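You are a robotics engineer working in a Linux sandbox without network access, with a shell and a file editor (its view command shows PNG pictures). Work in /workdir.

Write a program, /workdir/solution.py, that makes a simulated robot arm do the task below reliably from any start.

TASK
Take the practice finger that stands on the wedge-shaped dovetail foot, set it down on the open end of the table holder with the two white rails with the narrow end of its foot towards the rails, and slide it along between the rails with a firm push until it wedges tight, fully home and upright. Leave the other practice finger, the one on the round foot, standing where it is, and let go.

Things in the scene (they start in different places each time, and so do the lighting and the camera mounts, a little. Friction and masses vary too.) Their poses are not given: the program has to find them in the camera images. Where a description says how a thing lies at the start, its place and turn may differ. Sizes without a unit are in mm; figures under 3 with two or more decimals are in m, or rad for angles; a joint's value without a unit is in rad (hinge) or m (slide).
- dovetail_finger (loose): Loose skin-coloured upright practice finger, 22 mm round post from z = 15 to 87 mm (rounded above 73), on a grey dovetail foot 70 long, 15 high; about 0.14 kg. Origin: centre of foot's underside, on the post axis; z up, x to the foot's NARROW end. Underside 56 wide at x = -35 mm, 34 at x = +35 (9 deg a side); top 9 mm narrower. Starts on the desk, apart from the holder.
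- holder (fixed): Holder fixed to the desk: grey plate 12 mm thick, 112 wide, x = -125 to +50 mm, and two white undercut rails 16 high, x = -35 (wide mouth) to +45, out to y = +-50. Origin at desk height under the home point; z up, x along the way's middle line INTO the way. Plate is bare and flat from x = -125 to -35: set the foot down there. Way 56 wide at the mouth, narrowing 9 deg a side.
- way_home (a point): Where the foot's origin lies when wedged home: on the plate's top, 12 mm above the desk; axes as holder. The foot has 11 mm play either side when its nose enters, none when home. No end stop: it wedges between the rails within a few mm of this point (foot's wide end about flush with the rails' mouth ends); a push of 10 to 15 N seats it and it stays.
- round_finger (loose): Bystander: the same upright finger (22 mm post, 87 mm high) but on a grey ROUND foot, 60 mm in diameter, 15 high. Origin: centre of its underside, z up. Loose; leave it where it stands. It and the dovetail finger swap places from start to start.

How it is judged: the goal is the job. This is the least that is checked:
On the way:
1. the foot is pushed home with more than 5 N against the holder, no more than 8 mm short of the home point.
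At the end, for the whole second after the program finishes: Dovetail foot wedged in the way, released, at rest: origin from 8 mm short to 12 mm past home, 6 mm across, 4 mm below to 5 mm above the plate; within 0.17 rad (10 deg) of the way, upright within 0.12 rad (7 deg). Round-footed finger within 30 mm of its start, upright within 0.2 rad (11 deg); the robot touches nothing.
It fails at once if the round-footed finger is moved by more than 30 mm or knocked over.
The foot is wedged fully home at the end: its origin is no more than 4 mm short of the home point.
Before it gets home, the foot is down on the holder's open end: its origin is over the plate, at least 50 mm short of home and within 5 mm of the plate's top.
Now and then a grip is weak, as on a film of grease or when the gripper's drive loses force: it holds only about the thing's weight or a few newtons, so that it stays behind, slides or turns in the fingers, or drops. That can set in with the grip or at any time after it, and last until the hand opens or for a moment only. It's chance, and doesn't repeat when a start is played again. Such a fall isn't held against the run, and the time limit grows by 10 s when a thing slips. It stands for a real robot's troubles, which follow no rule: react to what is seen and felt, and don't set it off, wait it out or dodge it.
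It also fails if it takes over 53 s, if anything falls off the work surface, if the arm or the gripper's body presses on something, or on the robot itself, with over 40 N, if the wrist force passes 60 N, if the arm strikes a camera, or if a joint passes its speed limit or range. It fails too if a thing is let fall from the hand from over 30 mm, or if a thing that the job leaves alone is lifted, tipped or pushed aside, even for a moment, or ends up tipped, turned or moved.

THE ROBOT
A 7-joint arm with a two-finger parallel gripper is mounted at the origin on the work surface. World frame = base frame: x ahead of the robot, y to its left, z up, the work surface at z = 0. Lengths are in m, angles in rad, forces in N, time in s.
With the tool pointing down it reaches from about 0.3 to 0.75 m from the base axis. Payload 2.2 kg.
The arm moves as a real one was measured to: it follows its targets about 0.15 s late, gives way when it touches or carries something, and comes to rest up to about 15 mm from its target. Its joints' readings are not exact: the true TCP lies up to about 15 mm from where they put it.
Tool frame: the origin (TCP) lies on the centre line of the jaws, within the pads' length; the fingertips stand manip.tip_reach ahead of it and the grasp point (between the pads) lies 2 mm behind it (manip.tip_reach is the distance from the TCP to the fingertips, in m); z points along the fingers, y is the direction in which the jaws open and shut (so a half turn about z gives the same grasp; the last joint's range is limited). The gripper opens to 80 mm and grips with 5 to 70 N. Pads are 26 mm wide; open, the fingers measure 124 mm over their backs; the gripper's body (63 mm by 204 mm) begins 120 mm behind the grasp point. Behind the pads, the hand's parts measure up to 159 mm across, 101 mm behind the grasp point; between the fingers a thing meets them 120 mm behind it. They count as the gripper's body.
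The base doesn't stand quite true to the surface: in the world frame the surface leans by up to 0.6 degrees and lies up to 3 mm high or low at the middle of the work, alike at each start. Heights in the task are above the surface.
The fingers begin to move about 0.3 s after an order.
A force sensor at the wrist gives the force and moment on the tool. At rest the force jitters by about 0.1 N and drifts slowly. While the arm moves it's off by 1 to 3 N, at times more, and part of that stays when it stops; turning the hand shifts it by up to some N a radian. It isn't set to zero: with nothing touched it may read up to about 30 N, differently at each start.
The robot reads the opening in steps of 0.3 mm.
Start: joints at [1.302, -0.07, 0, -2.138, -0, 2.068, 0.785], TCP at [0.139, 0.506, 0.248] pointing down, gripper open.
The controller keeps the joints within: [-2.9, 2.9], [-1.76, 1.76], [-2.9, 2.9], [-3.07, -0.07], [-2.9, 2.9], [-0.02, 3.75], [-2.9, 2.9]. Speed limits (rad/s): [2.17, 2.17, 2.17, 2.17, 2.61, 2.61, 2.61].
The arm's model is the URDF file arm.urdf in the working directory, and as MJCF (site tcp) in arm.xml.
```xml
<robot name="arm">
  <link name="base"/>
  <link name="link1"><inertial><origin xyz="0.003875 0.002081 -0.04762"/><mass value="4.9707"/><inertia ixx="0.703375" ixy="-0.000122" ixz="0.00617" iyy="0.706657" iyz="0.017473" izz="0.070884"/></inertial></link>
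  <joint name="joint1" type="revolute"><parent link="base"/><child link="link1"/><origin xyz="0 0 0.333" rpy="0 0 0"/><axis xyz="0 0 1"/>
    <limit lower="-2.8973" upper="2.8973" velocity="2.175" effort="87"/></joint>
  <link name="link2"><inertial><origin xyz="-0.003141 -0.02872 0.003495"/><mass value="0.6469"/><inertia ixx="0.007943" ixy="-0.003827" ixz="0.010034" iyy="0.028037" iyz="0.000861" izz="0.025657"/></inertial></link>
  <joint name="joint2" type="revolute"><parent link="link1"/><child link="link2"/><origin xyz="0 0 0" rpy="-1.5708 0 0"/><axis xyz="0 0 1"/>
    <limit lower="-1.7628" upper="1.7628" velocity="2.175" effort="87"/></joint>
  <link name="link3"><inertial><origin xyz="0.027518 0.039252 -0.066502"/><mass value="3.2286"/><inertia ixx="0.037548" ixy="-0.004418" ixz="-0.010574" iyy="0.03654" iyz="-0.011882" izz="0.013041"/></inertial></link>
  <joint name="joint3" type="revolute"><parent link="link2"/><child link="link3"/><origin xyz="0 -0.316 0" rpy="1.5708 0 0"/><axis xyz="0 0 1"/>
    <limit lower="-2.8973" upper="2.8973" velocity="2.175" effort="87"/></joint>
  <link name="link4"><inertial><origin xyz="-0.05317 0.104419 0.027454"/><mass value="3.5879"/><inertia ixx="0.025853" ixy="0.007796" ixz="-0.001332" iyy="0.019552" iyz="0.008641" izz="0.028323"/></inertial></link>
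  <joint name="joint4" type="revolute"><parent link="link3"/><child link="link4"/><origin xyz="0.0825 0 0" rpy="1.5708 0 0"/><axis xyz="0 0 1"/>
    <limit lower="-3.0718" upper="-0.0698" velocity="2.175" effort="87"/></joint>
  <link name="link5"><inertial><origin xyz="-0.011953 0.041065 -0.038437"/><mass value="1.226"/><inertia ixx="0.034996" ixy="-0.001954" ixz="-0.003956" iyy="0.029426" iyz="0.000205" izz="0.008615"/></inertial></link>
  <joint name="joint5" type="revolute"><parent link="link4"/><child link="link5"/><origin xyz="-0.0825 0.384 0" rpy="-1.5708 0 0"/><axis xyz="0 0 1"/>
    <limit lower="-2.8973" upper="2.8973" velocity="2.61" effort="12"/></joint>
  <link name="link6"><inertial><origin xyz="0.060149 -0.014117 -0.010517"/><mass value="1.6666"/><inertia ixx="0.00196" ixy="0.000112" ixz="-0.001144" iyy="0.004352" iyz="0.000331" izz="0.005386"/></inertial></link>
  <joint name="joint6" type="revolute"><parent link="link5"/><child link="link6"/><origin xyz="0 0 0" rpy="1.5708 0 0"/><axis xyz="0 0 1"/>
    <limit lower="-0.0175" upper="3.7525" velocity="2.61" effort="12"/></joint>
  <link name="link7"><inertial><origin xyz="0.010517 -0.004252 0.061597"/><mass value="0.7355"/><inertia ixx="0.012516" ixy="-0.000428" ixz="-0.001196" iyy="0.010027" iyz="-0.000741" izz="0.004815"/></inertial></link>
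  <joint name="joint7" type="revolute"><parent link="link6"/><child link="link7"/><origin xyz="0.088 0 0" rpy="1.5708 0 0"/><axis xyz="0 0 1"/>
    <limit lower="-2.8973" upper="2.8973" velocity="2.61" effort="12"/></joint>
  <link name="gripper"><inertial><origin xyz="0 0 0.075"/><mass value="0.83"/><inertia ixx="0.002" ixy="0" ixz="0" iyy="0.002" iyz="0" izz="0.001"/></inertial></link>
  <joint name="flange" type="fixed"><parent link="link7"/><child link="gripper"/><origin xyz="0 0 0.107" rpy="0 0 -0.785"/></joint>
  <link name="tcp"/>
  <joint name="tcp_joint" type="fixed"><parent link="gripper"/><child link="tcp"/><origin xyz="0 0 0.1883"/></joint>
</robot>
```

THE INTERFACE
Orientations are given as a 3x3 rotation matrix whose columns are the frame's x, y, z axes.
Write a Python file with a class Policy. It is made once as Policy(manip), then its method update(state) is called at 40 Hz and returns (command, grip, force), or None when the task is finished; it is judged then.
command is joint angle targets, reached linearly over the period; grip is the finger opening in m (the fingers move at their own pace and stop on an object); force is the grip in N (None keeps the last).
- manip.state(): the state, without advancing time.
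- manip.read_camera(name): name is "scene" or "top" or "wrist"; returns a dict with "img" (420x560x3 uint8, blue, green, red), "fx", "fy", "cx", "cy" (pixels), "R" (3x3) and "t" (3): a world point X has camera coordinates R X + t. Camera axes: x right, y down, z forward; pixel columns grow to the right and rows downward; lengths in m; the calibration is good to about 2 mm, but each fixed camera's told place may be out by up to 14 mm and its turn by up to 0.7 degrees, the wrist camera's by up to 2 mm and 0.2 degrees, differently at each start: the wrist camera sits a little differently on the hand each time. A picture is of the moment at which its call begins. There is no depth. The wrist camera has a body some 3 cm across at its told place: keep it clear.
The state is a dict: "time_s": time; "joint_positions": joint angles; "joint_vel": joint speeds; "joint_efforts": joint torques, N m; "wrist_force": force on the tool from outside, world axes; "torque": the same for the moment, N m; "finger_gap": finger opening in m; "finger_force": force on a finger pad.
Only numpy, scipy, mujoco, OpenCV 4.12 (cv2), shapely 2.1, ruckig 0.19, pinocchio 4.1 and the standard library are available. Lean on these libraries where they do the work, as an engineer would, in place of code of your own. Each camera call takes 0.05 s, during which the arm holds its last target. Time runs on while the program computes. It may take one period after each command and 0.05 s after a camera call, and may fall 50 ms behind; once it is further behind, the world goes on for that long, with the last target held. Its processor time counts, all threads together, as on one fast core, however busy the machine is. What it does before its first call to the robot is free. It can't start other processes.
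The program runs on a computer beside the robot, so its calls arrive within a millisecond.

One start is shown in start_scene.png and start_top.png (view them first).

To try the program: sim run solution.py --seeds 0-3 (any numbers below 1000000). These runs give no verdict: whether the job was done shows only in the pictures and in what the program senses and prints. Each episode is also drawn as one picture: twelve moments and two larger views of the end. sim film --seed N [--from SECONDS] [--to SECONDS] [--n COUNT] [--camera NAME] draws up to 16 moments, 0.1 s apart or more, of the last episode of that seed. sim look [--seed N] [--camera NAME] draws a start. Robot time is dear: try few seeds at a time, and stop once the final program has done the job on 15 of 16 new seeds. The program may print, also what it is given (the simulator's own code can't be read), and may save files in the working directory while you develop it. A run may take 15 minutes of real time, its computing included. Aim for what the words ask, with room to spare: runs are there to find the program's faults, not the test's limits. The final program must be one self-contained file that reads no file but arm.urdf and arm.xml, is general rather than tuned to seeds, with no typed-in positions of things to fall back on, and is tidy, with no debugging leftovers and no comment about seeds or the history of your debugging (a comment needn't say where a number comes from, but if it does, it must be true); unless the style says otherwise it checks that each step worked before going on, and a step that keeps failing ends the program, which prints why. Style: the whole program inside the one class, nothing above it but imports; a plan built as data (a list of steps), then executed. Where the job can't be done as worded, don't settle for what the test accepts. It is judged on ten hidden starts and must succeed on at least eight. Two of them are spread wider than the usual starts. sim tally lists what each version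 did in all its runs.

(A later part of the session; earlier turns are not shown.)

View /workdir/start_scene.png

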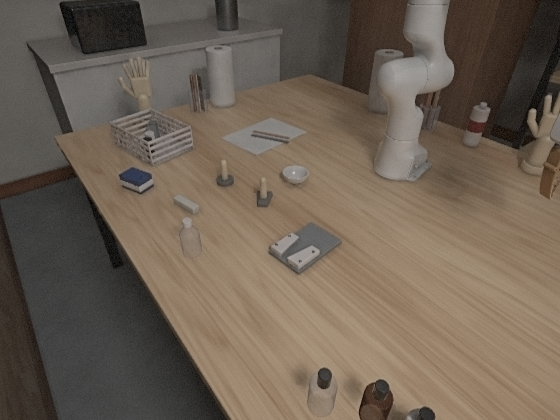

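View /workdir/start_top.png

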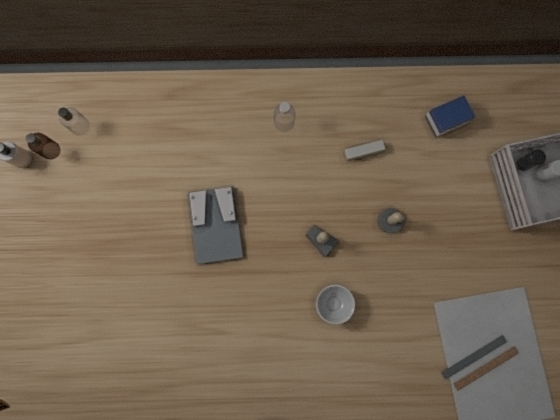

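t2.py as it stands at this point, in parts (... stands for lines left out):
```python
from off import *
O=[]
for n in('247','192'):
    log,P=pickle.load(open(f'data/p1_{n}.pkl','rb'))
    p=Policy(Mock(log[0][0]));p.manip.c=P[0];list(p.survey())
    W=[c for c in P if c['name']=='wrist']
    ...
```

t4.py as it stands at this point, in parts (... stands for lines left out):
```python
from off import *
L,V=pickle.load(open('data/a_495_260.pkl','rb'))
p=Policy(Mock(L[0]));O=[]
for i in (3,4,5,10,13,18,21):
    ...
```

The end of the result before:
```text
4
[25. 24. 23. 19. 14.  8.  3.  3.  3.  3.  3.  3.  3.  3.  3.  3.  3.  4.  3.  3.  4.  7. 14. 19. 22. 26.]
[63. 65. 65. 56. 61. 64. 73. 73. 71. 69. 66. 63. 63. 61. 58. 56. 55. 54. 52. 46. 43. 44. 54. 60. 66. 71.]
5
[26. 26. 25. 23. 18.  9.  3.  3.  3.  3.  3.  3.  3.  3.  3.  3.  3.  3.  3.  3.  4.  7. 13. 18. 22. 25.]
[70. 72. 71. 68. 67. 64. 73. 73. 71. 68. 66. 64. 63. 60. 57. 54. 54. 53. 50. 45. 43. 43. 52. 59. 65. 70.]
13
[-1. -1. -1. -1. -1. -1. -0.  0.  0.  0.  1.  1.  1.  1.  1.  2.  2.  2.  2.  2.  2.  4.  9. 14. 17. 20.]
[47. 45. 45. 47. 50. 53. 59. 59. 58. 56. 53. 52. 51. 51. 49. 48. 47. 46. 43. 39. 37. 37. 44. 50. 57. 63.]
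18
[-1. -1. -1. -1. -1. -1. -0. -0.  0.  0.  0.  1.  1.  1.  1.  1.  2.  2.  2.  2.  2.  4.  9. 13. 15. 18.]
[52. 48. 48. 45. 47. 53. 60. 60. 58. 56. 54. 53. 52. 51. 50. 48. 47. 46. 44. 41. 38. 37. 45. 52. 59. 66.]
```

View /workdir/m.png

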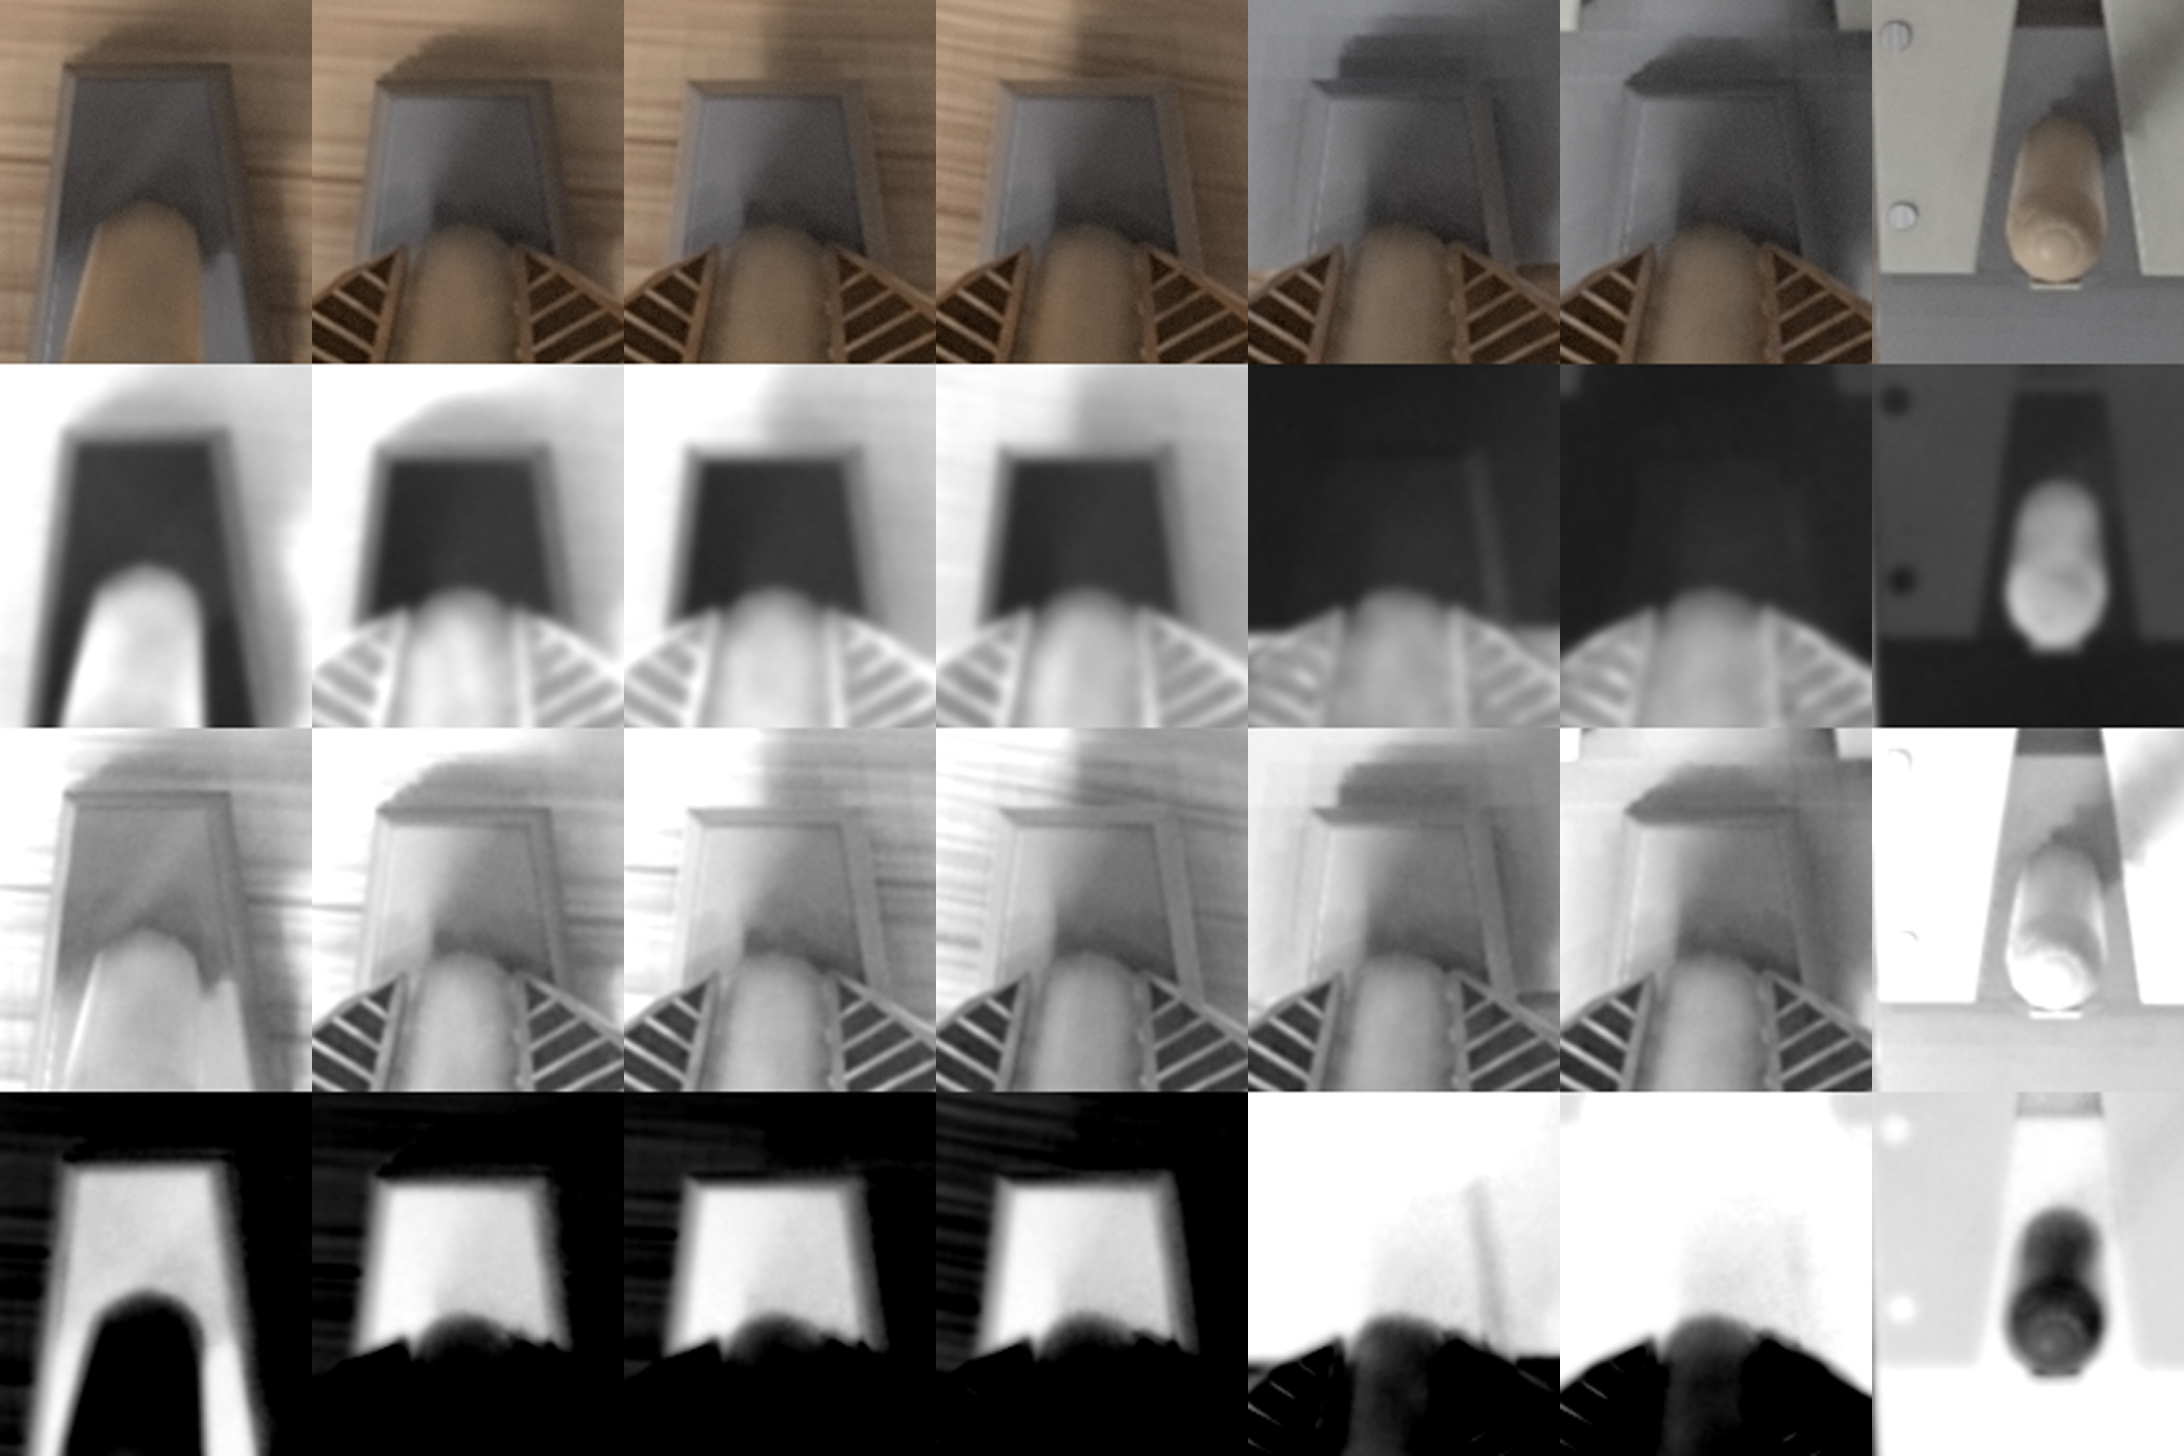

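```bash
cd /workdir; cat > solution.py <<'E'
import cv2
import mujoco
import numpy as np
import ruckig
from scipy import ndimage, sparse
from scipy.spatial.transform import Rotation


class Policy:
    """Stands the dovetail-footed finger on its holder and wedges it between the rails.

    The top camera gives the layout, the wrist camera the exact poses, and the wrist force guides the
    setting down and the push. Every step is a generator that yields once per control period.
    A frame is a 4x4 matrix; a tool pose is (x, y, z, yaw, lean about x, lean about y).
    """

    class StepFailed(Exception):
        """A step's check did not hold."""

    PERIOD = 0.025
    MAX_FAILURES = 4

    # Model of the arm's servo, which logged motion bears out.
    JOINT_STIFFNESS = np.array([40.0, 30, 50, 25, 35, 25, 10])
    JOINT_DAMPING = np.array([4.0, 6, 5, 5, 3, 2, 1])
    FLANGE_STIFFNESS = np.repeat([750.0, 15], 3)
    FLANGE_DAMPING = np.repeat([37.0, 2], 3)
    JOINT_FRICTION = np.array([1.3, 1.2, 0.5, 0.7, 0.7, 0.8, 0.35])
    SERVO_DELAY = 0.1
    WRIST_RANGE = 2.65

    PLATE_HEIGHT = 0.012
    FOOT_RADIUS = 0.045
    POST_WIDTH = 0.022
    TIP_HEIGHT = 0.026  # fingertips above the foot's underside when gripping
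    LOOK_HEIGHT = 0.135
    HOVER = 0.011  # carried foot above the plate's top
    SET_DOWN_X = -0.084
    OPEN = 0.065
    GRIP_FORCE = 45.0
    PUSH_FORCE = 14.0
    PRESS_FORCE = 3.0

    def __init__(self, manip):
        cv2.setNumThreads(1)
        self.manip = manip
        self.model = mujoco.MjModel.from_xml_path("arm.xml")
        self.data = mujoco.MjData(self.model)
        self.shapes = self.make_shapes()
        self.plan = [
            # name, action, step to go back to if it fails, condition for leaving it out
            ("survey", self.survey, "survey", None),
            ("locate holder", self.locate_holder, "locate holder", None),
            ("locate finger", self.locate_finger, "locate finger", None),
            ("grasp", self.grasp, "locate finger", None),
            ("lift", self.lift, "locate finger", self.between_rails),
            ("carry", self.carry, "locate finger", self.between_rails),
            ("set down", self.set_down, "locate finger", self.between_rails),
            ("push home", self.push_home, "locate finger", None),
            ("let go", self.let_go, "locate finger", None),
            ("check seat", self.check_seat, "locate finger", None),
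        ]
        self.grasp_height = self.TIP_HEIGHT + manip.tip_reach
        self.state = manip.state()
        self.q_ref = np.array(self.state["joint_positions"])
        tool = self.tool()
        self.pose = np.r_[tool[:3, 3], self.yaw_of(tool), 0, 0]
        self.q_ref = self.inverse(self.pose)
        self.q_speed = np.zeros(7)
        self.history = [np.r_[self.now - self.PERIOD, self.q_ref]]
        self.trim = np.zeros(7)
        self.wrench = np.zeros(6)  # asked of the arm at the foot, world axes
        self.zero = np.zeros(6)
        self.touching = self.airborne = self.handled = False
        self.opening = 0.08
        self.holder = self.finger = self.bystander = self.in_hand = None
        self.surveyed = self.sighted = self.clutter = self.grip_picture = None
        self.firm_pushes = 0
        self.runner = self.execute()

    def update(self, state):
        self.state = state
        try:
            next(self.runner)
        except StopIteration:
            return None
        return self.servo(), self.opening, self.GRIP_FORCE

    def execute(self):
        names = [step[0] for step in self.plan]
        failures = dict.fromkeys(names, 0)
        index = 0
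        while index < len(self.plan):
            name, action, fallback, needless = self.plan[index]
            try:
                if not (needless and needless()):
                    yield from action()
                index += 1
            except self.StepFailed as why:
                failures[name] += 1
                print(f"{self.now:.1f} s: '{name}' failed: {why}")
                yield from self.back_off()
                if failures[name] >= self.MAX_FAILURES:
                    print(f"Giving up: '{name}' keeps failing: {why}")
                    return
                index = names.index(fallback)

    def require(self, condition, why):
        if not condition:
            raise self.StepFailed(why)

    # ------------------------------------------------------------------ steps

    def survey(self):
        """Find the holder, both fingers and all other grey or white things in the top view."""
        yield
        view = self.look("top")
        _, labels, stats, centres = cv2.connectedComponentsWithStats(
            cv2.morphologyEx(np.uint8(view["grey"] > 0.5), cv2.MORPH_CLOSE, np.ones((3, 3))))
        spots = self.back_project(view, centres, self.PLATE_HEIGHT)
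        areas = stats[:, 4] * (np.linalg.norm(spots - view["eye"], axis=1) / view["fx"]) ** 2
        reachable = np.abs(np.hypot(*spots[:, :2].T) - 0.55) < 0.28

        def matches(kind, least, most, height, reach):
            return [(*self.search(view, kind, self.turned(self.frame([*spots[i, :2], height])), reach), i)
                    for i in np.flatnonzero(reachable & (areas > least) & (areas < most))]

        holders = matches("holder", 0.014, 0.032, self.PLATE_HEIGHT, 0.05)
        dovetails, rounds = (matches(kind, 0.001, 0.005, 0.0, 0.02) for kind in ("dovetail", "round"))
        pairs = [(a, b) for a in dovetails for b in rounds if a[2] != b[2]]
        self.require(holders and pairs, "the holder and both fingers are not all in the top view")
        holder = max(holders, key=lambda match: match[0])
        finger, bystander = max(pairs, key=lambda pair: pair[0][0] + pair[1][0])
        self.holder, self.finger, self.bystander = holder[1], finger[1], bystander[1][:3, 3]
        known = ndimage.binary_dilation(np.isin(labels, [holder[2], finger[2], bystander[2]]), iterations=3)
        rows, columns = np.nonzero(ndimage.binary_opening(view["grey"] > 0.35, np.ones((3, 3))) & ~known)
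        self.clutter = self.back_project(view, np.c_[columns, rows], self.PLATE_HEIGHT)[:, :2]
        # Holder and finger as the top and the wrist camera place them: the difference corrects the top view.
        self.surveyed = np.array([self.holder[:3, 3], self.finger[:3, 3]])
        self.sighted = self.surveyed.copy()

    def locate_holder(self):
        spot = self.holder @ [-0.05, 0, 0, 1]
        yield from self.move([*spot[:2], self.LOOK_HEIGHT + 0.015, self.wrist_yaw(spot, self.yaw_of(self.holder)), 0, 0])
        yield from self.settle(0.004)
        view = self.look()
        _, guess = self.search(view, "holder", self.turned(self.holder, 0.1, 0.05), 0.05)
        holder, support = self.fit(view, "holder", guess, height=0.03, tilt=0.03)
        self.require(support > 0.6, "the holder's edges do not match")
        self.holder = holder
        self.sighted = self.surveyed + holder[:3, 3] - self.surveyed[0]
        self.finger[:3, 3] = self.sighted[1]

    def locate_finger(self):
        """Look at the dovetail finger until the hand is right above it and turned with it."""
        for _ in range(3):
            spot = self.finger[:3, 3]
            yaw = self.wrist_yaw(spot, self.yaw_of(self.finger))
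            yield from self.move([*spot[:2], self.resting(spot)[2, 3] + self.LOOK_HEIGHT, yaw, 0, 0])
            yield from self.settle(0.004)
            self.finger = self.find_finger(self.look())
            if not self.handled:
                self.sighted[1] = self.finger[:3, 3]
            turn = self.wrist_yaw(spot, self.yaw_of(self.finger)) - yaw
            if abs(turn) < 0.5 and np.linalg.norm(self.finger[:2, 3] - spot[:2]) < 0.03:
                break

    def grasp(self):
        self.opening = self.OPEN
        yield from self.move(self.grasp_pose(0.075))
        yield from self.move(self.grasp_pose(0.012), speed=0.15, guard=8.0)
        yield from self.settle(0.003)
        finger, support = self.fit(self.look(), "dovetail", self.finger, height=self.height_doubt(self.finger))
        self.require(support > 0.4, "the finger is not between the jaws")
        self.finger = finger
        yield from self.move(self.grasp_pose(0.0), speed=0.05, guard=8.0)
        yield from self.settle(0.0015)
        yield from self.tare()
        self.touching = self.handled = True
        self.opening = 0.0
        yield from self.wait(1.5, lambda: self.state["finger_gap"] < self.POST_WIDTH + 0.002)
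        yield from self.wait(0.25)
        self.require(self.holding(), "the jaws did not close on the post")
        view = self.look()
        self.finger, _ = self.fit(view, "dovetail", self.finger)
        self.in_hand = np.linalg.inv(view["tool"]) @ self.finger
        self.remember_grip(view)

    def lift(self):
        self.touching, self.airborne = False, True
        goal = self.pose.copy()
        goal[2] += self.floor(self.finger[:3, 3]) + self.PLATE_HEIGHT + self.HOVER - self.finger[2, 3]
        yield from self.move(goal, speed=0.08)
        yield from self.wait(0.2)
        self.check_grip()

    def carry(self):
        goal = self.tool_pose(self.holder @ self.frame([self.SET_DOWN_X - 0.005, 0, self.HOVER]), self.in_hand)
        for leg in self.route(goal):
            yield from self.follow(leg, speed=0.15, guard=10.0, watch=self.check_grip)

    def set_down(self):
        yield from self.settle(0.003)
        self.refit_holder(self.check_grip())
        above = self.holder @ self.frame([self.SET_DOWN_X, 0, 0.007])
        yield from self.move(self.tool_pose(above, self.in_hand), speed=0.05, guard=10.0)
        yield from self.settle(0.001)
        touched = yield from self.lower(0.016)
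        self.require(touched, "the foot did not meet the plate")
        self.airborne = False
        yield from self.wait(0.2)
        self.refit_holder(self.check_grip())
        self.require(abs(self.foot_in_way()[2, 3]) < 0.008, "the foot is not resting on the plate")

    def push_home(self):
        """Slide along the way, yielding sideways and in yaw, then lean on the wedge with the seating force."""
        axes, start = self.holder[:3, :3], self.foot_in_way()
        effort = np.zeros(6)
        travel, speed, firm_for = -start[0, 3], 0.0, 0.0
        deadline = self.now + 8.0
        while firm_for < 0.5:
            load = self.load()
            force, moment = axes.T @ load[:3], axes.T @ load[3:]
            if -force[0] > 0.5 * self.PUSH_FORCE:
                travel = 0.0
            speed = min(speed + 0.1 * self.PERIOD, 0.04, 0.005 + 1.5 * travel) if travel > 0 else 0.0
            travel -= speed * self.PERIOD
            self.pose[:3] += axes[:, 0] * speed * self.PERIOD
            if travel < 0.003:
                effort[0] += np.clip(3.0 * (self.PUSH_FORCE + force[0]), -15, 15) * self.PERIOD
            effort[1] += 2.5 * force[1] * self.PERIOD
            effort[2] += 2.5 * (force[2] - self.PRESS_FORCE) * self.PERIOD
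            effort[5] += 4.0 * moment[2] * self.PERIOD
            self.wrench = np.r_[axes @ effort[:3], axes @ effort[3:]]
            firm_for = firm_for + self.PERIOD if -force[0] > self.PUSH_FORCE - 1.5 else 0.0
            foot = self.foot_in_way()
            self.require(self.holding(), "the jaws lost their hold")
            self.require(foot[0, 3] < 0.009 and foot[2, 3] > start[2, 3] - 0.006, "the jaws slid along the post")
            self.require(self.now < deadline, "the push never became firm")
            yield
        self.firm_pushes += 1

    def let_go(self):
        wrench = self.wrench
        for share in np.linspace(1, 0, 12) if wrench.any() else []:
            self.wrench = wrench * share
            yield
        if self.in_hand is not None:
            self.finger = self.tool() @ self.in_hand
        self.opening = self.OPEN
        opened = yield from self.wait(1.5, lambda: self.state["finger_gap"] > 0.05)
        self.require(opened, "the jaws did not open")
        self.in_hand, self.touching, self.airborne = None, False, False
        rise = self.floor(self.pose) + self.PLATE_HEIGHT + self.LOOK_HEIGHT - self.pose[2]
        if rise > 0.02:
            yield from self.move(self.pose + np.r_[-rise * self.tool_frame(self.pose)[:3, 2], 0, 0, 0], speed=0.2)

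    def check_seat(self):
        yield from self.settle(0.004)
        view = self.look()
        self.finger, support = self.fit(view, "dovetail", self.find_finger(view), tilt=0.03)
        self.seat = seat = np.linalg.inv(self.holder) @ self.finger
        self.require(support > 0.4 and seat[2, 2] > np.cos(0.07), "the finger is not upright")
        # A wedge that stops at the same place under a second firm push is as far in as it goes.
        allowed = 0.002 if self.firm_pushes < 2 else 0.0035
        self.require(seat[0, 3] > -allowed and abs(seat[1, 3]) < 0.004,
                     f"the foot is {-1000 * seat[0, 3]:.1f} mm short of home")
        print(f"{self.now:.1f} s: the foot is wedged, {1000 * seat[0, 3]:+.1f} mm from home.")

    def back_off(self):
        """After a failure: put the finger down if it is in the air, open the jaws and rise."""
        if self.holder is None:
            return
        try:
            if self.airborne:
                yield from self.put_down()
            yield from self.let_go()
        except self.StepFailed as why:
            print(f"{self.now:.1f} s: backing off was cut short: {why}")

    def put_down(self):
        """Lower the carried finger where it is, or a little aside if that is on the plate's edge."""
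        yield from self.wait(0.2)
        if not self.holding():
            return
        spot = (self.tool() @ self.in_hand)[:3, 3]
        away = self.beyond_plate(spot)
        distance = np.linalg.norm(away)
        if 0 < distance < self.FOOT_RADIUS:
            aside = away / distance * (self.FOOT_RADIUS + 0.005 - distance)
            yield from self.move(self.pose + np.r_[aside, 0, 0, 0], speed=0.08)
            spot = spot + aside
        yield from self.lower(spot[2] - self.resting(spot)[2, 3], speed=0.025)

    # ------------------------------------------------------------------ where things are

    def floor(self, spot):
        """Height of the desk under a spot, as the arm's readings have it."""
        return (self.nearness(spot[None, :2], self.sighted) @ self.sighted[:, 2])[0] \
            - self.PLATE_HEIGHT * self.nearness(spot[None, :2], self.sighted)[0, 0]

    @staticmethod
    def nearness(points, anchors):
        weights = 1 / (np.linalg.norm(points[:, None] - anchors[:, :2], axis=2) ** 2 + 1e-6)
        return weights / weights.sum(1, keepdims=True)

    def beyond_plate(self, spot):
        """Vector from the nearest point of the plate to a spot; zero over the plate."""
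        local = (spot - self.holder[:3, 3]) @ self.holder[:3, :2]
        return self.holder[:3, :2] @ (local - np.clip(local, [-0.125, -0.056], [0.05, 0.056]))

    def resting(self, spot, yaw=0.0):
        """Frame of a finger that stands at a spot, on the plate or on the desk."""
        normal, home = self.holder[:3, 2], self.holder[:3, 3]
        if self.beyond_plate(spot).any():
            height = self.floor(spot)
        else:
            height = home[2] - normal[:2] @ (spot[:2] - home[:2])
        # Most of the slope seen at the holder is the arm's own error, which turns with the base.
        normal = self.frame([0, 0, 0], self.bearing(spot) - self.bearing(home))[:3, :3] @ normal
        return self.frame([*spot[:2], height], yaw, [-normal[1], normal[0]])

    def height_doubt(self, finger):
        return 0.004 if self.beyond_plate(finger[:3, 3]).any() else 0.0003

    def between_rails(self):
        x, y = self.foot_in_way()[:2, 3]
        return not self.airborne and -0.074 < x < 0.02 and abs(y) < 0.02

    def foot_in_way(self):
        return np.linalg.inv(self.holder) @ self.tool() @ self.in_hand

    def refit_holder(self, view):
        holder, support = self.fit(view, "holder", self.holder, height=0.01, tilt=0.01)
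        if support > 0.6:
            self.holder = holder

    def find_finger(self, view):
        spot, yaw = self.finger[:3, 3], self.yaw_of(self.finger)
        if np.linalg.norm(self.beyond_plate(spot)) < 0.06:
            self.refit_holder(view)
        for reach in (0.09 if self.handled else 0.05, 0.015):
            score, guess = self.search(view, "dovetail", self.turned(self.resting(spot)), reach)
            spot = guess[:3, 3]
        if not self.beyond_plate(spot).any():
            guess = self.resting(spot, yaw)
        elif not self.handled and score < self.search(view, "round", [guess], 0.015)[0]:
            self.surveyed[1], self.bystander = self.bystander, self.surveyed[1].copy()
            self.sighted[1] = self.finger[:3, 3] = spot + self.surveyed[1] - self.bystander
            raise self.StepFailed("this finger has the round foot")
        finger, support = self.fit(view, "dovetail", guess, height=self.height_doubt(guess))
        self.require(support > 0.5, "no upright dovetail finger is in view")
        return finger

    # ------------------------------------------------------------------ holding and carrying

    def grasp_pose(self, rise):
        """Tool pose on the post's axis, with the camera over the foot's narrow end if the wrist allows."""
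        spot, yaw = self.finger[:3, 3], self.yaw_of(self.finger)
        grasp = self.frame([0, 0, self.grasp_height + rise], self.wrist_yaw(spot, yaw) - yaw) * [1, -1, -1, 1]
        return self.tool_pose(self.finger, np.linalg.inv(grasp))

    def tool_pose(self, foot, in_hand):
        tool = foot @ np.linalg.inv(in_hand)
        upward = -tool[:3, 2]
        lean = np.array([-upward[1], upward[0]]) / np.sinc(np.arccos(min(upward[2], 1)) / np.pi)
        yaw = self.yaw_of(self.frame([0, 0, 0], 0, -lean) @ tool)
        return np.r_[tool[:3, 3], self.wrist_yaw(tool[:3, 3], yaw), lean]

    def holding(self):
        return abs(self.state["finger_gap"] - self.POST_WIDTH) < 0.006

    def remember_grip(self, view):
        """Note which pixels show the foot's top and which the post; they stay put while the grip holds."""
        shape = self.shapes["dovetail"]
        top, post = np.zeros((2, *view["grey"].shape), np.uint8)
        self.paint(top, self.project(view, self.finger, shape["body"][1]), 1)
        self.paint(post, self.project(view, self.finger, shape["posts"][0]), 1)
        disc = cv2.getStructuringElement(cv2.MORPH_ELLIPSE, (5, 5))
        self.grip_picture = [(cv2.erode(part & colour, disc) > 0) & (view["hidden"] == 0)
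                             for part, colour in ((top, view["grey"] > 0.65), (post, view["grey"] < 0.35))]

    def check_grip(self):
        self.require(self.holding(), "the jaws lost their hold")
        view = self.look()
        top, post = self.grip_picture
        self.changed = np.sum(view["grey"][top] < 0.45) + np.sum(view["grey"][post] > 0.6)
        self.require(self.changed < 25, "the finger slipped in the jaws")
        return view

    def route(self, goal):
        """Legs of a low path around everything on the desk, or over it all if there is no room."""
        cell, corner = 0.006, np.array([0.15, -0.72])
        grid = corner + cell * np.moveaxis(np.indices((120, 240)), 0, -1)

        def cells(points):
            return tuple(np.clip(np.int32(np.round((points - corner) / cell)), 1, np.array(grid.shape[:2]) - 2).T)

        seen = np.vstack([self.clutter, self.bystander[:2]])
        seen += self.nearness(seen, self.surveyed) @ (self.sighted - self.surveyed)[:, :2]
        free = np.ones(grid.shape[:2], bool)
        free[cells(seen[:-1])] = False
        local = (grid - self.holder[:2, 3]) @ self.holder[:2, :2]
        to_rails = np.linalg.norm(local - np.clip(local, [-0.03, -0.045], [0.045, 0.045]), axis=2)
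        to_bystander = np.linalg.norm(grid - seen[-1], axis=2) - 0.03
        room = np.min([ndimage.distance_transform_edt(free) * cell, to_rails, to_bystander], axis=0) - self.FOOT_RADIUS
        awkward = np.maximum(np.abs(np.linalg.norm(grid, axis=2) - 0.52) - 0.16, 0)
        cost = 1 + (np.maximum(0.06 - room, 0) / 0.02) ** 4 + (awkward / 0.02) ** 2

        nodes = np.arange(cost.size).reshape(cost.shape)
        steps = np.array([(1, 0), (0, 1), (1, 1), (1, -1)])
        tails = np.tile(nodes[:-1, 1:-1].reshape(-1, 1), 4)
        heads = tails + steps @ [cost.shape[1], 1]
        lengths = (cost.flat[tails] + cost.flat[heads]) * np.linalg.norm(steps, axis=1)
        graph = sparse.csr_matrix((lengths.ravel(), (tails.ravel(), heads.ravel())), (cost.size, cost.size))
        chain, last = [nodes[cells(self.pose[:2])]], nodes[cells(goal[:2])]
        _, onward = sparse.csgraph.dijkstra(graph, directed=False, indices=last, return_predecessors=True)
        while chain[-1] != last:
            chain.append(onward[chain[-1]])
        points = np.vstack([self.pose[:2], grid.reshape(-1, 2)[chain[1:-1]], goal[:2]])
        padded = np.pad(points, ((16, 16), (0, 0)), "reflect", reflect_type="odd")
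        path = np.linspace(self.pose, goal, len(points))
        path[:, :2] = ndimage.gaussian_filter1d(padded, 4, axis=0)[16:-16]
        self.room = room = room[cells(path[:, :2])]
        if room.min() >= min(0.008, room[0] - 0.004):
            return [path]
        high = path + [0, 0, 0.11, 0, 0, 0]
        return [np.array([path[0], high[0]]), high, np.array([high[-1], path[-1]])]

    # ------------------------------------------------------------------ motion

    @property
    def now(self):
        return self.state["time_s"]

    @staticmethod
    def frame(position, yaw=0.0, lean=(0.0, 0.0)):
        frame = np.eye(4)
        frame[:3, :3] = (Rotation.from_rotvec([*lean, 0]) * Rotation.from_rotvec([0, 0, yaw])).as_matrix()
        frame[:3, 3] = position
        return frame

    @staticmethod
    def bearing(spot):
        return np.arctan2(spot[1], spot[0])

    def yaw_of(self, frame):
        return self.bearing(frame[:, 0])

    def turned(self, frame, span=np.pi, step=np.pi / 18):
        return [frame @ self.frame([0, 0, 0], yaw) for yaw in np.arange(-span, span + 1e-6, step)]

    def tool_frame(self, pose):
        return self.frame(pose[:3], pose[3], pose[4:]) * [1, -1, -1, 1]

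    def wrist_yaw(self, spot, yaw):
        """The tool yaw nearest to the one wanted that the last joint can reach above a spot."""
        middle = self.bearing(spot) + np.pi / 4
        turn = (yaw - middle + np.pi) % (2 * np.pi) - np.pi
        return middle + np.clip(turn, -self.WRIST_RANGE, self.WRIST_RANGE)

    def forward(self, q):
        self.data.qpos[:] = q
        mujoco.mj_kinematics(self.model, self.data)
        mujoco.mj_comPos(self.model, self.data)
        frame = np.eye(4)
        frame[:3, :3], frame[:3, 3] = self.data.site_xmat[0].reshape(3, 3), self.data.site_xpos[0]
        return frame

    def tool(self):
        return self.forward(self.state["joint_positions"])

    def jacobian(self, point):
        jacobian = np.zeros((6, 7))
        mujoco.mj_jac(self.model, self.data, jacobian[:3], jacobian[3:], np.array(point), self.model.nbody - 1)
        return jacobian

    def inverse(self, pose):
        """Joint angles for a tool pose, with the redundant third joint held still."""
        goal, q = self.tool_frame(pose), self.q_ref.copy()
        for _ in range(4):
            frame = self.forward(q)
            error = np.r_[goal[:3, 3] - frame[:3, 3], Rotation.from_matrix(goal[:3, :3] @ frame[:3, :3].T).as_rotvec()]
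            jacobian = self.jacobian(frame[:3, 3])
            jacobian[:, 2] = 0
            q += jacobian.T @ np.linalg.solve(jacobian @ jacobian.T + 1e-4 * np.eye(6), error)
        return q

    def servo(self):
        """Joint targets that make the soft arm follow self.pose and exert self.wrench."""
        history = np.array(self.history)
        elapsed = max(self.now - history[-1, 0], self.PERIOD)
        q = self.inverse(self.pose)
        speed = (q - self.q_ref) / elapsed
        acceleration = np.clip((speed - self.q_speed) / elapsed, -4, 4)
        self.q_ref, self.q_speed = q, speed
        self.history = self.history[-8:] + [np.r_[self.now, q]]
        error = np.zeros(7)
        if not self.touching:
            due = [np.interp(self.now - self.SERVO_DELAY, history[:, 0], angles) for angles in history.T[1:]]
            error = due - np.array(self.state["joint_positions"])
        self.trim = np.clip(self.trim + self.PERIOD * np.clip(6 * error, -0.04, 0.04), -0.05, 0.05)

        tool = self.forward(q)
        flange = self.jacobian(self.data.xpos[-1])
        foot = self.jacobian(tool[:3, 3] + tool[:3, 2] * self.grasp_height)
        stiffness = np.diag(self.JOINT_STIFFNESS) + flange.T * self.FLANGE_STIFFNESS @ flange
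        damping = np.diag(self.JOINT_DAMPING) + flange.T * self.FLANGE_DAMPING @ flange
        inertial = np.zeros(7)
        mujoco.mj_crb(self.model, self.data)
        mujoco.mj_mulM(self.model, self.data, inertial, acceleration)
        torque = inertial + damping @ speed + self.JOINT_FRICTION * np.tanh(speed / 0.01) + foot.T @ self.wrench
        target = q + self.trim + 0.5 * error + np.linalg.solve(stiffness, torque)
        return np.clip(target, self.model.jnt_range[:, 0] + 0.03, self.model.jnt_range[:, 1] - 0.03)

    def move(self, goal, **how):
        yield from self.follow(np.array([self.pose, goal]), **how)

    def follow(self, path, speed=0.4, guard=20.0, watch=None):
        """Run along tool poses; fail if the wrist force changes by `guard`; call `watch` a few times a second."""
        steps = np.diff(path, axis=0)
        turns = np.abs(steps[:, 3] - np.diff(self.bearing(path.T))) + 2 * np.linalg.norm(steps[:, 4:], axis=1)
        seconds = np.maximum(np.linalg.norm(steps[:, :3], axis=1) / speed, turns / (1.1 if watch else 1.6))
        marks = np.r_[0, np.cumsum(seconds + 1e-6)]
        request, timing = ruckig.InputParameter(1), ruckig.Trajectory(1)
        request.target_position = [marks[-1]]
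        request.max_velocity, request.max_acceleration, request.max_jerk = [1.0], [2.5], [14.0]
        ruckig.Ruckig(1).calculate(request, timing)
        yield
        began = watched = self.now
        force, elapsed = np.array(self.state["wrist_force"]), 0.0
        while elapsed < timing.duration:
            elapsed = min(self.now - began + self.PERIOD, timing.duration)
            self.pose = np.array([np.interp(timing.at_time(elapsed)[0][0], marks, column) for column in path.T])
            yield
            self.require(np.linalg.norm(self.state["wrist_force"] - force) < guard, "the hand met something")
            if watch and self.now - watched > 0.16:
                watch()
                watched = self.now

    def lower(self, depth, speed=0.012):
        """Go straight down, by `depth` at most; tell whether something was touched."""
        yield from self.tare()
        self.touching = True
        bottom = self.pose[2] - depth
        while self.pose[2] > bottom and self.load()[2] < self.PRESS_FORCE:
            self.pose[2] -= speed * self.PERIOD
            yield
        return (yield from self.wait(0.2, lambda: self.load()[2] >= self.PRESS_FORCE))

    def wait(self, seconds, until=lambda: False):
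        end = self.now + seconds
        while self.now < end and not until():
            yield
        return until()

    def settle(self, tolerance):
        yield from self.wait(0.15)
        yield from self.wait(0.7, lambda: np.linalg.norm(self.tool()[:3, 3] - self.pose[:3]) < tolerance
                             and np.abs(self.state["joint_vel"]).max() < 0.02)

    def tare(self):
        readings = []
        for _ in range(6):
            yield
            readings.append(self.load())
        self.zero = self.zero + np.mean(readings, axis=0)

    def load(self):
        return np.r_[self.state["wrist_force"], self.state["torque"]] - self.zero

    # ------------------------------------------------------------------ vision

    @staticmethod
    def make_shapes():
        """Each thing as a grey prism (bottom and top corners), skin-coloured posts and white rail tops."""
        def prism(bottom, top, z0, z1):
            return np.array([np.c_[bottom, [z0] * len(bottom)], np.c_[top, [z1] * len(top)]]) / 1000

        def wedge(wide, narrow):
            return [(-35, -wide), (35, -narrow), (35, narrow), (-35, wide)]

        def disc(radius):
            angles = np.linspace(0, 2 * np.pi, 20, endpoint=False)
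            return radius * np.c_[np.cos(angles), np.sin(angles)]

        post = np.vstack([*prism(disc(11), disc(11), 15, 75), *prism(disc(8), disc(2), 83, 87)])
        plate = [(-125, -56), (50, -56), (50, 56), (-125, 56)]
        rail = np.array([(-35, 23.2, 16), (45, 10.6, 16), (45, 50, 16), (-35, 50, 16)]) / 1000
        return {
            "dovetail": {"body": prism(wedge(28, 17), wedge(23.5, 12.5), 0, 15), "posts": [post], "rails": []},
            "round": {"body": prism(disc(30), disc(30), 0, 15), "posts": [post], "rails": []},
            "holder": {"body": prism(plate, plate, -12, 0), "posts": [], "rails": [rail, rail * [1, -1, 1]]},
        }

    def look(self, camera="wrist"):
        """A picture with its maps: "grey" is 0 on wood or skin and 1 on grey or white, "hidden" marks the jaws."""
        self.state = self.manip.state()
        view = dict(self.manip.read_camera(camera), tool=self.tool())
        view["eye"] = -view["R"].T @ view["t"]
        blue, green, red = cv2.split(view["img"].astype(np.float32) + 3)
        view["hidden"] = np.zeros(green.shape, np.uint8)
        if camera == "wrist":
            inner, tip = self.state["finger_gap"] / 2 - 0.002, self.manip.tip_reach
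            jaw = np.array([(x, inner + y, z) for x in (-0.016, 0.014)
                            for y, z in ((0, tip), (0.007, tip), (0, -0.09), (0.05, -0.09))])
            for side in (1, -1):
                self.paint(view["hidden"], self.project(view, view["tool"], jaw * [1, side, 1]), 1)
        level = np.median(green[::8, ::8])
        view["light"] = cv2.GaussianBlur(green / level, (0, 0), 0.7)
        view["warmth"] = cv2.GaussianBlur((red - blue) / level, (0, 0), 0.8)
        hue = cv2.GaussianBlur(cv2.log(red / blue), (0, 0), 0.8)
        wood = np.percentile(hue[::4, ::4][view["hidden"][::4, ::4] == 0], 70)
        view["grey"] = np.clip(1 - hue / np.float32(wood), 0, 1)
        return view

    @staticmethod
    def project(view, frame, points):
        seen = (points @ frame[:3, :3].T + frame[:3, 3]) @ view["R"].T + view["t"]
        return seen[:, :2] / seen[:, 2:] * [view["fx"], view["fy"]] + [view["cx"], view["cy"]]

    @staticmethod
    def back_project(view, pixels, height):
        rays = np.c_[(pixels - [view["cx"], view["cy"]]) / [view["fx"], view["fy"]], np.ones(len(pixels))] @ view["R"]
        return view["eye"] + rays * (height - view["eye"][2]) / rays[:, 2:]

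    @staticmethod
    def paint(canvas, pixels, value):
        cv2.fillConvexPoly(canvas, cv2.convexHull(np.int32(np.round(pixels * 16))), value, shift=4)

    @staticmethod
    def sample(image, pixels):
        return cv2.remap(image, np.float32(pixels), None, cv2.INTER_LINEAR, borderMode=cv2.BORDER_REPLICATE)

    def grey_corners(self, view, kind, frame):
        """Corners of the part of a body that looks grey: sides seen at a grazing angle mirror the desk."""
        bottom, top = self.shapes[kind]["body"]
        normals = np.cross(np.roll(bottom, -1, axis=0) - bottom, top - bottom)
        sight = (view["eye"] - frame[:3, 3]) @ frame[:3, :3] - (top + np.roll(top, -1, axis=0)) / 2
        facing = (normals * sight).sum(1) / np.linalg.norm(normals, axis=1) / np.linalg.norm(sight, axis=1)
        share = np.clip((facing - 0.2) / 0.25, 0, 1)[:, None]
        return np.vstack([top, top + share * (bottom - top), top + np.roll(share, 1, axis=0) * (bottom - top)])

    def plate_mask(self, view, kind):
        """Where the holder, not the desk, is the background of a finger."""
        mask = np.zeros_like(view["hidden"])
        if kind != "holder" and self.handled:
            corners = np.vstack(self.shapes["holder"]["body"])
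            self.paint(mask, self.project(view, self.holder, corners), 1)
        return mask

    def search(self, view, kind, frames, reach):
        """Best match (score, frame) of a thing's silhouette among frames, each shifted by up to `reach`."""
        shape, spot = self.shapes[kind], frames[0][:3, 3]
        scale = view["fx"] / np.linalg.norm(spot - view["eye"])
        shrink = max(1, round(scale / 700))
        border, slack, pad = int(0.008 * scale / shrink) + 1, int(reach * scale / shrink), 600 // shrink
        grey, plate, hidden = (np.float32(image[::shrink, ::shrink])
                               for image in (view["grey"], self.plate_mask(view, kind), view["hidden"]))
        # What each pixel says for being the body, the post and the surroundings.
        evidence = np.where(plate[..., None] > 0, np.dstack([grey - 1, 3 - 6 * grey, grey - 1]),
                            np.dstack([2 * grey - 1, -grey, -grey])) * (1 - hidden[..., None])
        evidence = np.pad(evidence, ((pad, pad), (pad, pad), (0, 0)))
        best = (-np.inf, frames[0])
        for frame in frames:
            outlines = [self.project(view, frame, points) / shrink
                        for points in (self.grey_corners(view, kind, frame), *shape["posts"])]
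            corner = np.int32(np.vstack(outlines).min(0)) - border
            width, height = np.int32(np.vstack(outlines).max(0)) + border + 1 - corner
            left, top = corner + pad - slack
            window = evidence[top:top + height + 2 * slack, left:left + width + 2 * slack]
            if window.shape[:2] != (height + 2 * slack, width + 2 * slack):
                continue
            parts = np.zeros((height, width), np.uint8)
            for label, outline in enumerate(outlines, 1):
                self.paint(parts, outline - corner, label)
            around = cv2.dilate(parts, cv2.getStructuringElement(cv2.MORPH_ELLIPSE, (2 * border + 1,) * 2)) > 0
            template = np.float32(np.dstack([parts == 1, parts == 2, around & (parts == 0)]))
            _, score, _, at = cv2.minMaxLoc(cv2.matchTemplate(window, template, cv2.TM_CCORR))
            score /= (scale / shrink) ** 2
            if score > best[0]:
                pixel = self.project(view, frame, np.zeros((1, 3))) + (np.array(at) - slack) * shrink
                best = (score, frame.copy())
                best[1][:3, 3] = self.back_project(view, pixel, frame[2, 3])[0]
        score, frame = best
        if shape["rails"]:
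            # The plate's outline is the same after a half turn; the rails are at its brighter end.
            centres = np.mean(shape["rails"], axis=1)
            frame = max(frame, frame @ self.frame([-0.075, 0, 0], np.pi),
                        key=lambda f: self.sample(view["light"], self.project(view, f, centres)[None]).sum())
        return score, frame

    def outline(self, view, frame, corners):
        """Points along a convex part's silhouette, and the outward direction in the picture at each."""
        pixels = self.project(view, frame, corners)
        order = cv2.convexHull(np.float32(pixels), returnPoints=False).ravel()
        order = np.r_[order, order[0]]
        sides = np.diff(pixels[order], axis=0)
        lengths = np.linalg.norm(sides, axis=1)
        marks = np.r_[0, np.cumsum(lengths)]
        along = np.arange(1.0, marks[-1], 2.5)
        points = np.column_stack([np.interp(along, marks, column) for column in corners[order].T])
        side = np.searchsorted(marks, along) - 1
        return points, sides[side, ::-1] * [1, -1] / lengths[side, None]

    def edges(self, view, kind, frame):
        """Visible edge points, their outward directions, and how warmth and light change across them."""
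        shape, hidden, plate = self.shapes[kind], view["hidden"].copy(), self.plate_mask(view, kind)
        body = self.grey_corners(view, kind, frame)
        groups = []

        def add(corners, blocked, cue):
            points, normals = self.outline(view, frame, corners)
            pixels = self.project(view, frame, points)
            inside = np.all((pixels > 4) & (pixels < np.array(hidden.shape[::-1]) - 5), axis=1)
            keep = inside & (self.sample(blocked, pixels[None])[0] == 0)
            groups.append(np.c_[points, normals, np.tile(cue, (len(points), 1))][keep])

        for rail in shape["rails"]:
            add(rail, hidden, (0, -1))
        for post in shape["posts"]:
            backdrop = plate.copy()
            self.paint(backdrop, self.project(view, frame, body), 1)
            add(post, hidden | 1 - cv2.erode(backdrop, np.ones((7, 7))), (-1, 0))
        for part in shape["posts"] + shape["rails"]:
            self.paint(hidden, self.project(view, frame, part), 1)
        add(body, cv2.dilate(hidden | plate, np.ones((5, 5))), (1, 0))
        return np.split(np.vstack(groups), [3, 5], axis=1)

    def fit(self, view, kind, guess, height=0.0003, tilt=0.002):
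        """Refine a frame against the picture's edges, given the doubt in its height and tilt.

        Returns the frame and the share of the edge points that bear it out."""
        frame, support = guess.copy(), 0.0
        prior = np.diag(np.array([0.02, 0.02, height, tilt, tilt, 0.1]) ** -2.0)
        for span in (12, 8, 5, 4, 4):
            points, normals, cues = self.edges(view, kind, frame)
            if len(points) < 6:
                return guess, 0.0
            pixels = self.project(view, frame, points)
            offsets = np.arange(-span - 3, span + 3.1, 0.5)
            lines = pixels[:, None] + offsets[:, None] * normals[:, None]
            profile = cues[:, :1] * self.sample(view["warmth"], lines) + cues[:, 1:] * self.sample(view["light"], lines)
            slope, offsets = np.maximum(profile[:, 4:] - profile[:, :-4], 0), offsets[2:-2]
            peak = offsets[np.argmax(slope * np.exp(-0.5 * (offsets / span) ** 2), axis=1)]
            near = slope ** 2 * (np.abs(offsets - peak[:, None]) <= 1.5 + 2 * np.abs(cues[:, :1])) + 1e-12
            found = (near * offsets).sum(1) / near.sum(1)
            strong = near.max(1) > 0.025 ** 2

            arms = points @ frame[:3, :3].T
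            depth = (arms + frame[:3, 3]) @ view["R"][2] + view["t"][2]
            slant = ((pixels - [view["cx"], view["cy"]]) * normals).sum(1)
            pull = np.c_[normals * [view["fx"], view["fy"]], -slant] @ view["R"] / depth[:, None]
            jacobian = np.c_[pull, np.cross(arms, pull)]
            drift = np.r_[frame[:3, 3] - guess[:3, 3], Rotation.from_matrix(frame[:3, :3] @ guess[:3, :3].T).as_rotvec()]
            step = np.zeros(6)
            for _ in range(5):
                weights = 0.2 * strong / (1 + ((found - jacobian @ step) / (span / 4)) ** 2)
                step = np.linalg.solve(jacobian.T * weights @ jacobian + prior,
                                       jacobian.T @ (weights * found) - prior @ drift)
            frame[:3, 3] += step[:3]
            frame[:3, :3] = Rotation.from_rotvec(step[3:]).as_matrix() @ frame[:3, :3]
            support = np.mean(strong & (np.abs(found - jacobian @ step) < 2))
        return frame, support
E
cat > t5.py <<'E'
from off import *
O=[]
for n in('247','192'):
    log,P=pickle.load(open(f'data/p1_{n}.pkl','rb'))
    p=Policy(Mock(log[0][0]));p.manip.c=P[0]
    t=time.time();list(p.survey());print('survey',time.time()-t);print(fmt(p.holder),fmt(p.finger),p.bystander,sep='\n')
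    W=[c for c in P if c['name']=='wrist']
    v=view(p,W[0]);_,g=p.search(v,'holder',p.turned(p.holder,.1,.05),.05);p.holder,s=p.fit(v,'holder',g,.03,.03);print(fmt(p.holder),s)
    p.sighted = p.surveyed + p.holder[:3, 3] - p.surveyed[0];p.finger[:3,3]=p.sighted[1]
    for i in(5,6,7):
        v=view(p,W[i]);t=time.time();T=p.find_finger(v);t=time.time()-t;print(fmt(T),round(t,2),'free z',fmt(p.fit(v,'dovetail',T,.03)[0]),p.search(v,'dovetail',[T],.01)[0]*1e6,p.search(v,'round',[T],.01)[0]*1e6)
L,V=pickle.load(open('data/a_495_260.pkl','rb'))
p=Policy(Mock(L[0]));p.manip.c=V[0];list(p.survey());p.holder=V[2]['holder'];p.sighted = p.surveyed + p.holder[:3, 3] - p.surveyed[0];p.finger[:3,3]=p.sighted[1]
v=view(p,V[2]);p.finger=p.find_finger(v);print(fmt(p.finger));O.append(draw(p,v,[('dovetail',p.finger)]))
v=view(p,V[3]);p.finger,s=p.fit(v,'dovetail',p.finger,.004);print(fmt(p.finger),s);O.append(draw(p,v,[('dovetail',p.finger)]))
p.handled=True
v=view(p,V[4]);p.finger,s=p.fit(v,'dovetail',p.finger);print(fmt(p.finger),s);O.append(draw(p,v,[('dovetail',p.finger)]));p.remember_grip(v);print([m.sum() for m in p.grip_picture])
p.in_hand=np.linalg.inv(v['tool'])@p.finger
for i in range(5,20):
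    view(p,V[i]);p.check_grip();print(p.changed,end=' ')
view(p,V[18]);print(fmt(np.linalg.inv(V[18]['holder'])@p.tool()@p.in_hand))
view(p,V[19]);p.finger=p.tool()@p.in_hand
v=view(p,V[21]);t=time.time();T=p.find_finger(v);print(time.time()-t,fmt(np.linalg.inv(p.holder)@T));T,s=p.fit(v,'dovetail',T,tilt=.03);print(fmt(np.linalg.inv(p.holder)@T),s)
O.append(draw(p,v,[('dovetail',T),('holder',p.holder)]))
cv2.imwrite('m.png',np.hstack([o[100:700,300:800] for o in O]))
E
python t5.py
```

View /workdir/m.png

```text
survey 0.40640950202941895
[496.  260.4  12. ] yaw 20.00 up [0.0, 0.0]
[ 453.7 -199.8    0. ] yaw -0.00 up [0.0, 0.0]
[ 0.5 -0.1  0. ]
[517.3 244.5  16.8] yaw 19.04 up [-1.57, 0.37] 1.0
[ 468.2 -222.8    4.5] yaw 4.71 up [-0.8, 1.38] 0.16 free z [ 468.1 -222.8    4.4] yaw 4.77 up [-0.78, 1.37] 549.9652661750118 -645.5360655123278
[ 467.9 -226.     3. ] yaw 4.61 up [-0.8, 1.39] 0.17 free z [ 467.8 -226.3    2.2] yaw 4.74 up [-0.8, 1.39] 1021.7353671991094 229.0039190876876
[ 471.5 -222.5    5.1] yaw 4.70 up [-0.58, 1.52] 0.18 free z [ 471.5 -222.5    5.1] yaw 4.64 up [-0.59, 1.53] 1032.7939754533265 36.238073762379216
survey 0.39781904220581055
[690.7 179.4  12. ] yaw -20.00 up [0.0, 0.0]
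[ 428.4 -375.2    0. ] yaw -160.00 up [0.0, 0.0]
[ 0.6 -0.1  0. ]
[686.  173.   15.8] yaw -15.63 up [-1.45, 0.9] 1.0
[ 419.5 -383.9    9.8] yaw -160.38 up [-0.02, 1.71] 0.16 free z [ 421.9 -383.5   21.6] yaw -161.89 up [0.02, 1.73] 524.6999684529819 -528.0320014851134
[ 420.2 -385.7    2.9] yaw -160.23 up [-0.03, 1.7] 0.17 free z [ 420.2 -385.8    2.7] yaw -160.26 up [-0.03, 1.69] 819.3823066206523 -105.21465265138687
[ 419.7 -380.5    1.7] yaw -160.53 up [-0.03, 1.71] 0.19 free z [ 419.7 -380.4    1.3] yaw -160.53 up [-0.02, 1.71] 854.5103525350133 -31.55405026212482
[ 467.2 -222.5    3.3] yaw 4.43 up [-0.8, 1.05]
[ 466.9 -220.2    2.6] yaw 3.37 up [-0.79, 0.97] 0.7877358490566038
[ 466.7 -217.6    2.6] yaw 3.90 up [-0.8, 0.97] 0.625
[np.int64(2570), np.int64(3167)]
0 0 0 0 0 0 0 0 0 0 0 0 0 0 1 [-81.6   2.    3.2] yaw -0.88 up [-0.58, 0.4]
0.23120594024658203 [-1.3 -0.1 -0. ] yaw -0.14 up [0.0, -0.02]
[-1.6  0.1 -0. ] yaw 0.40 up [0.35, -0.24] 1.0
```

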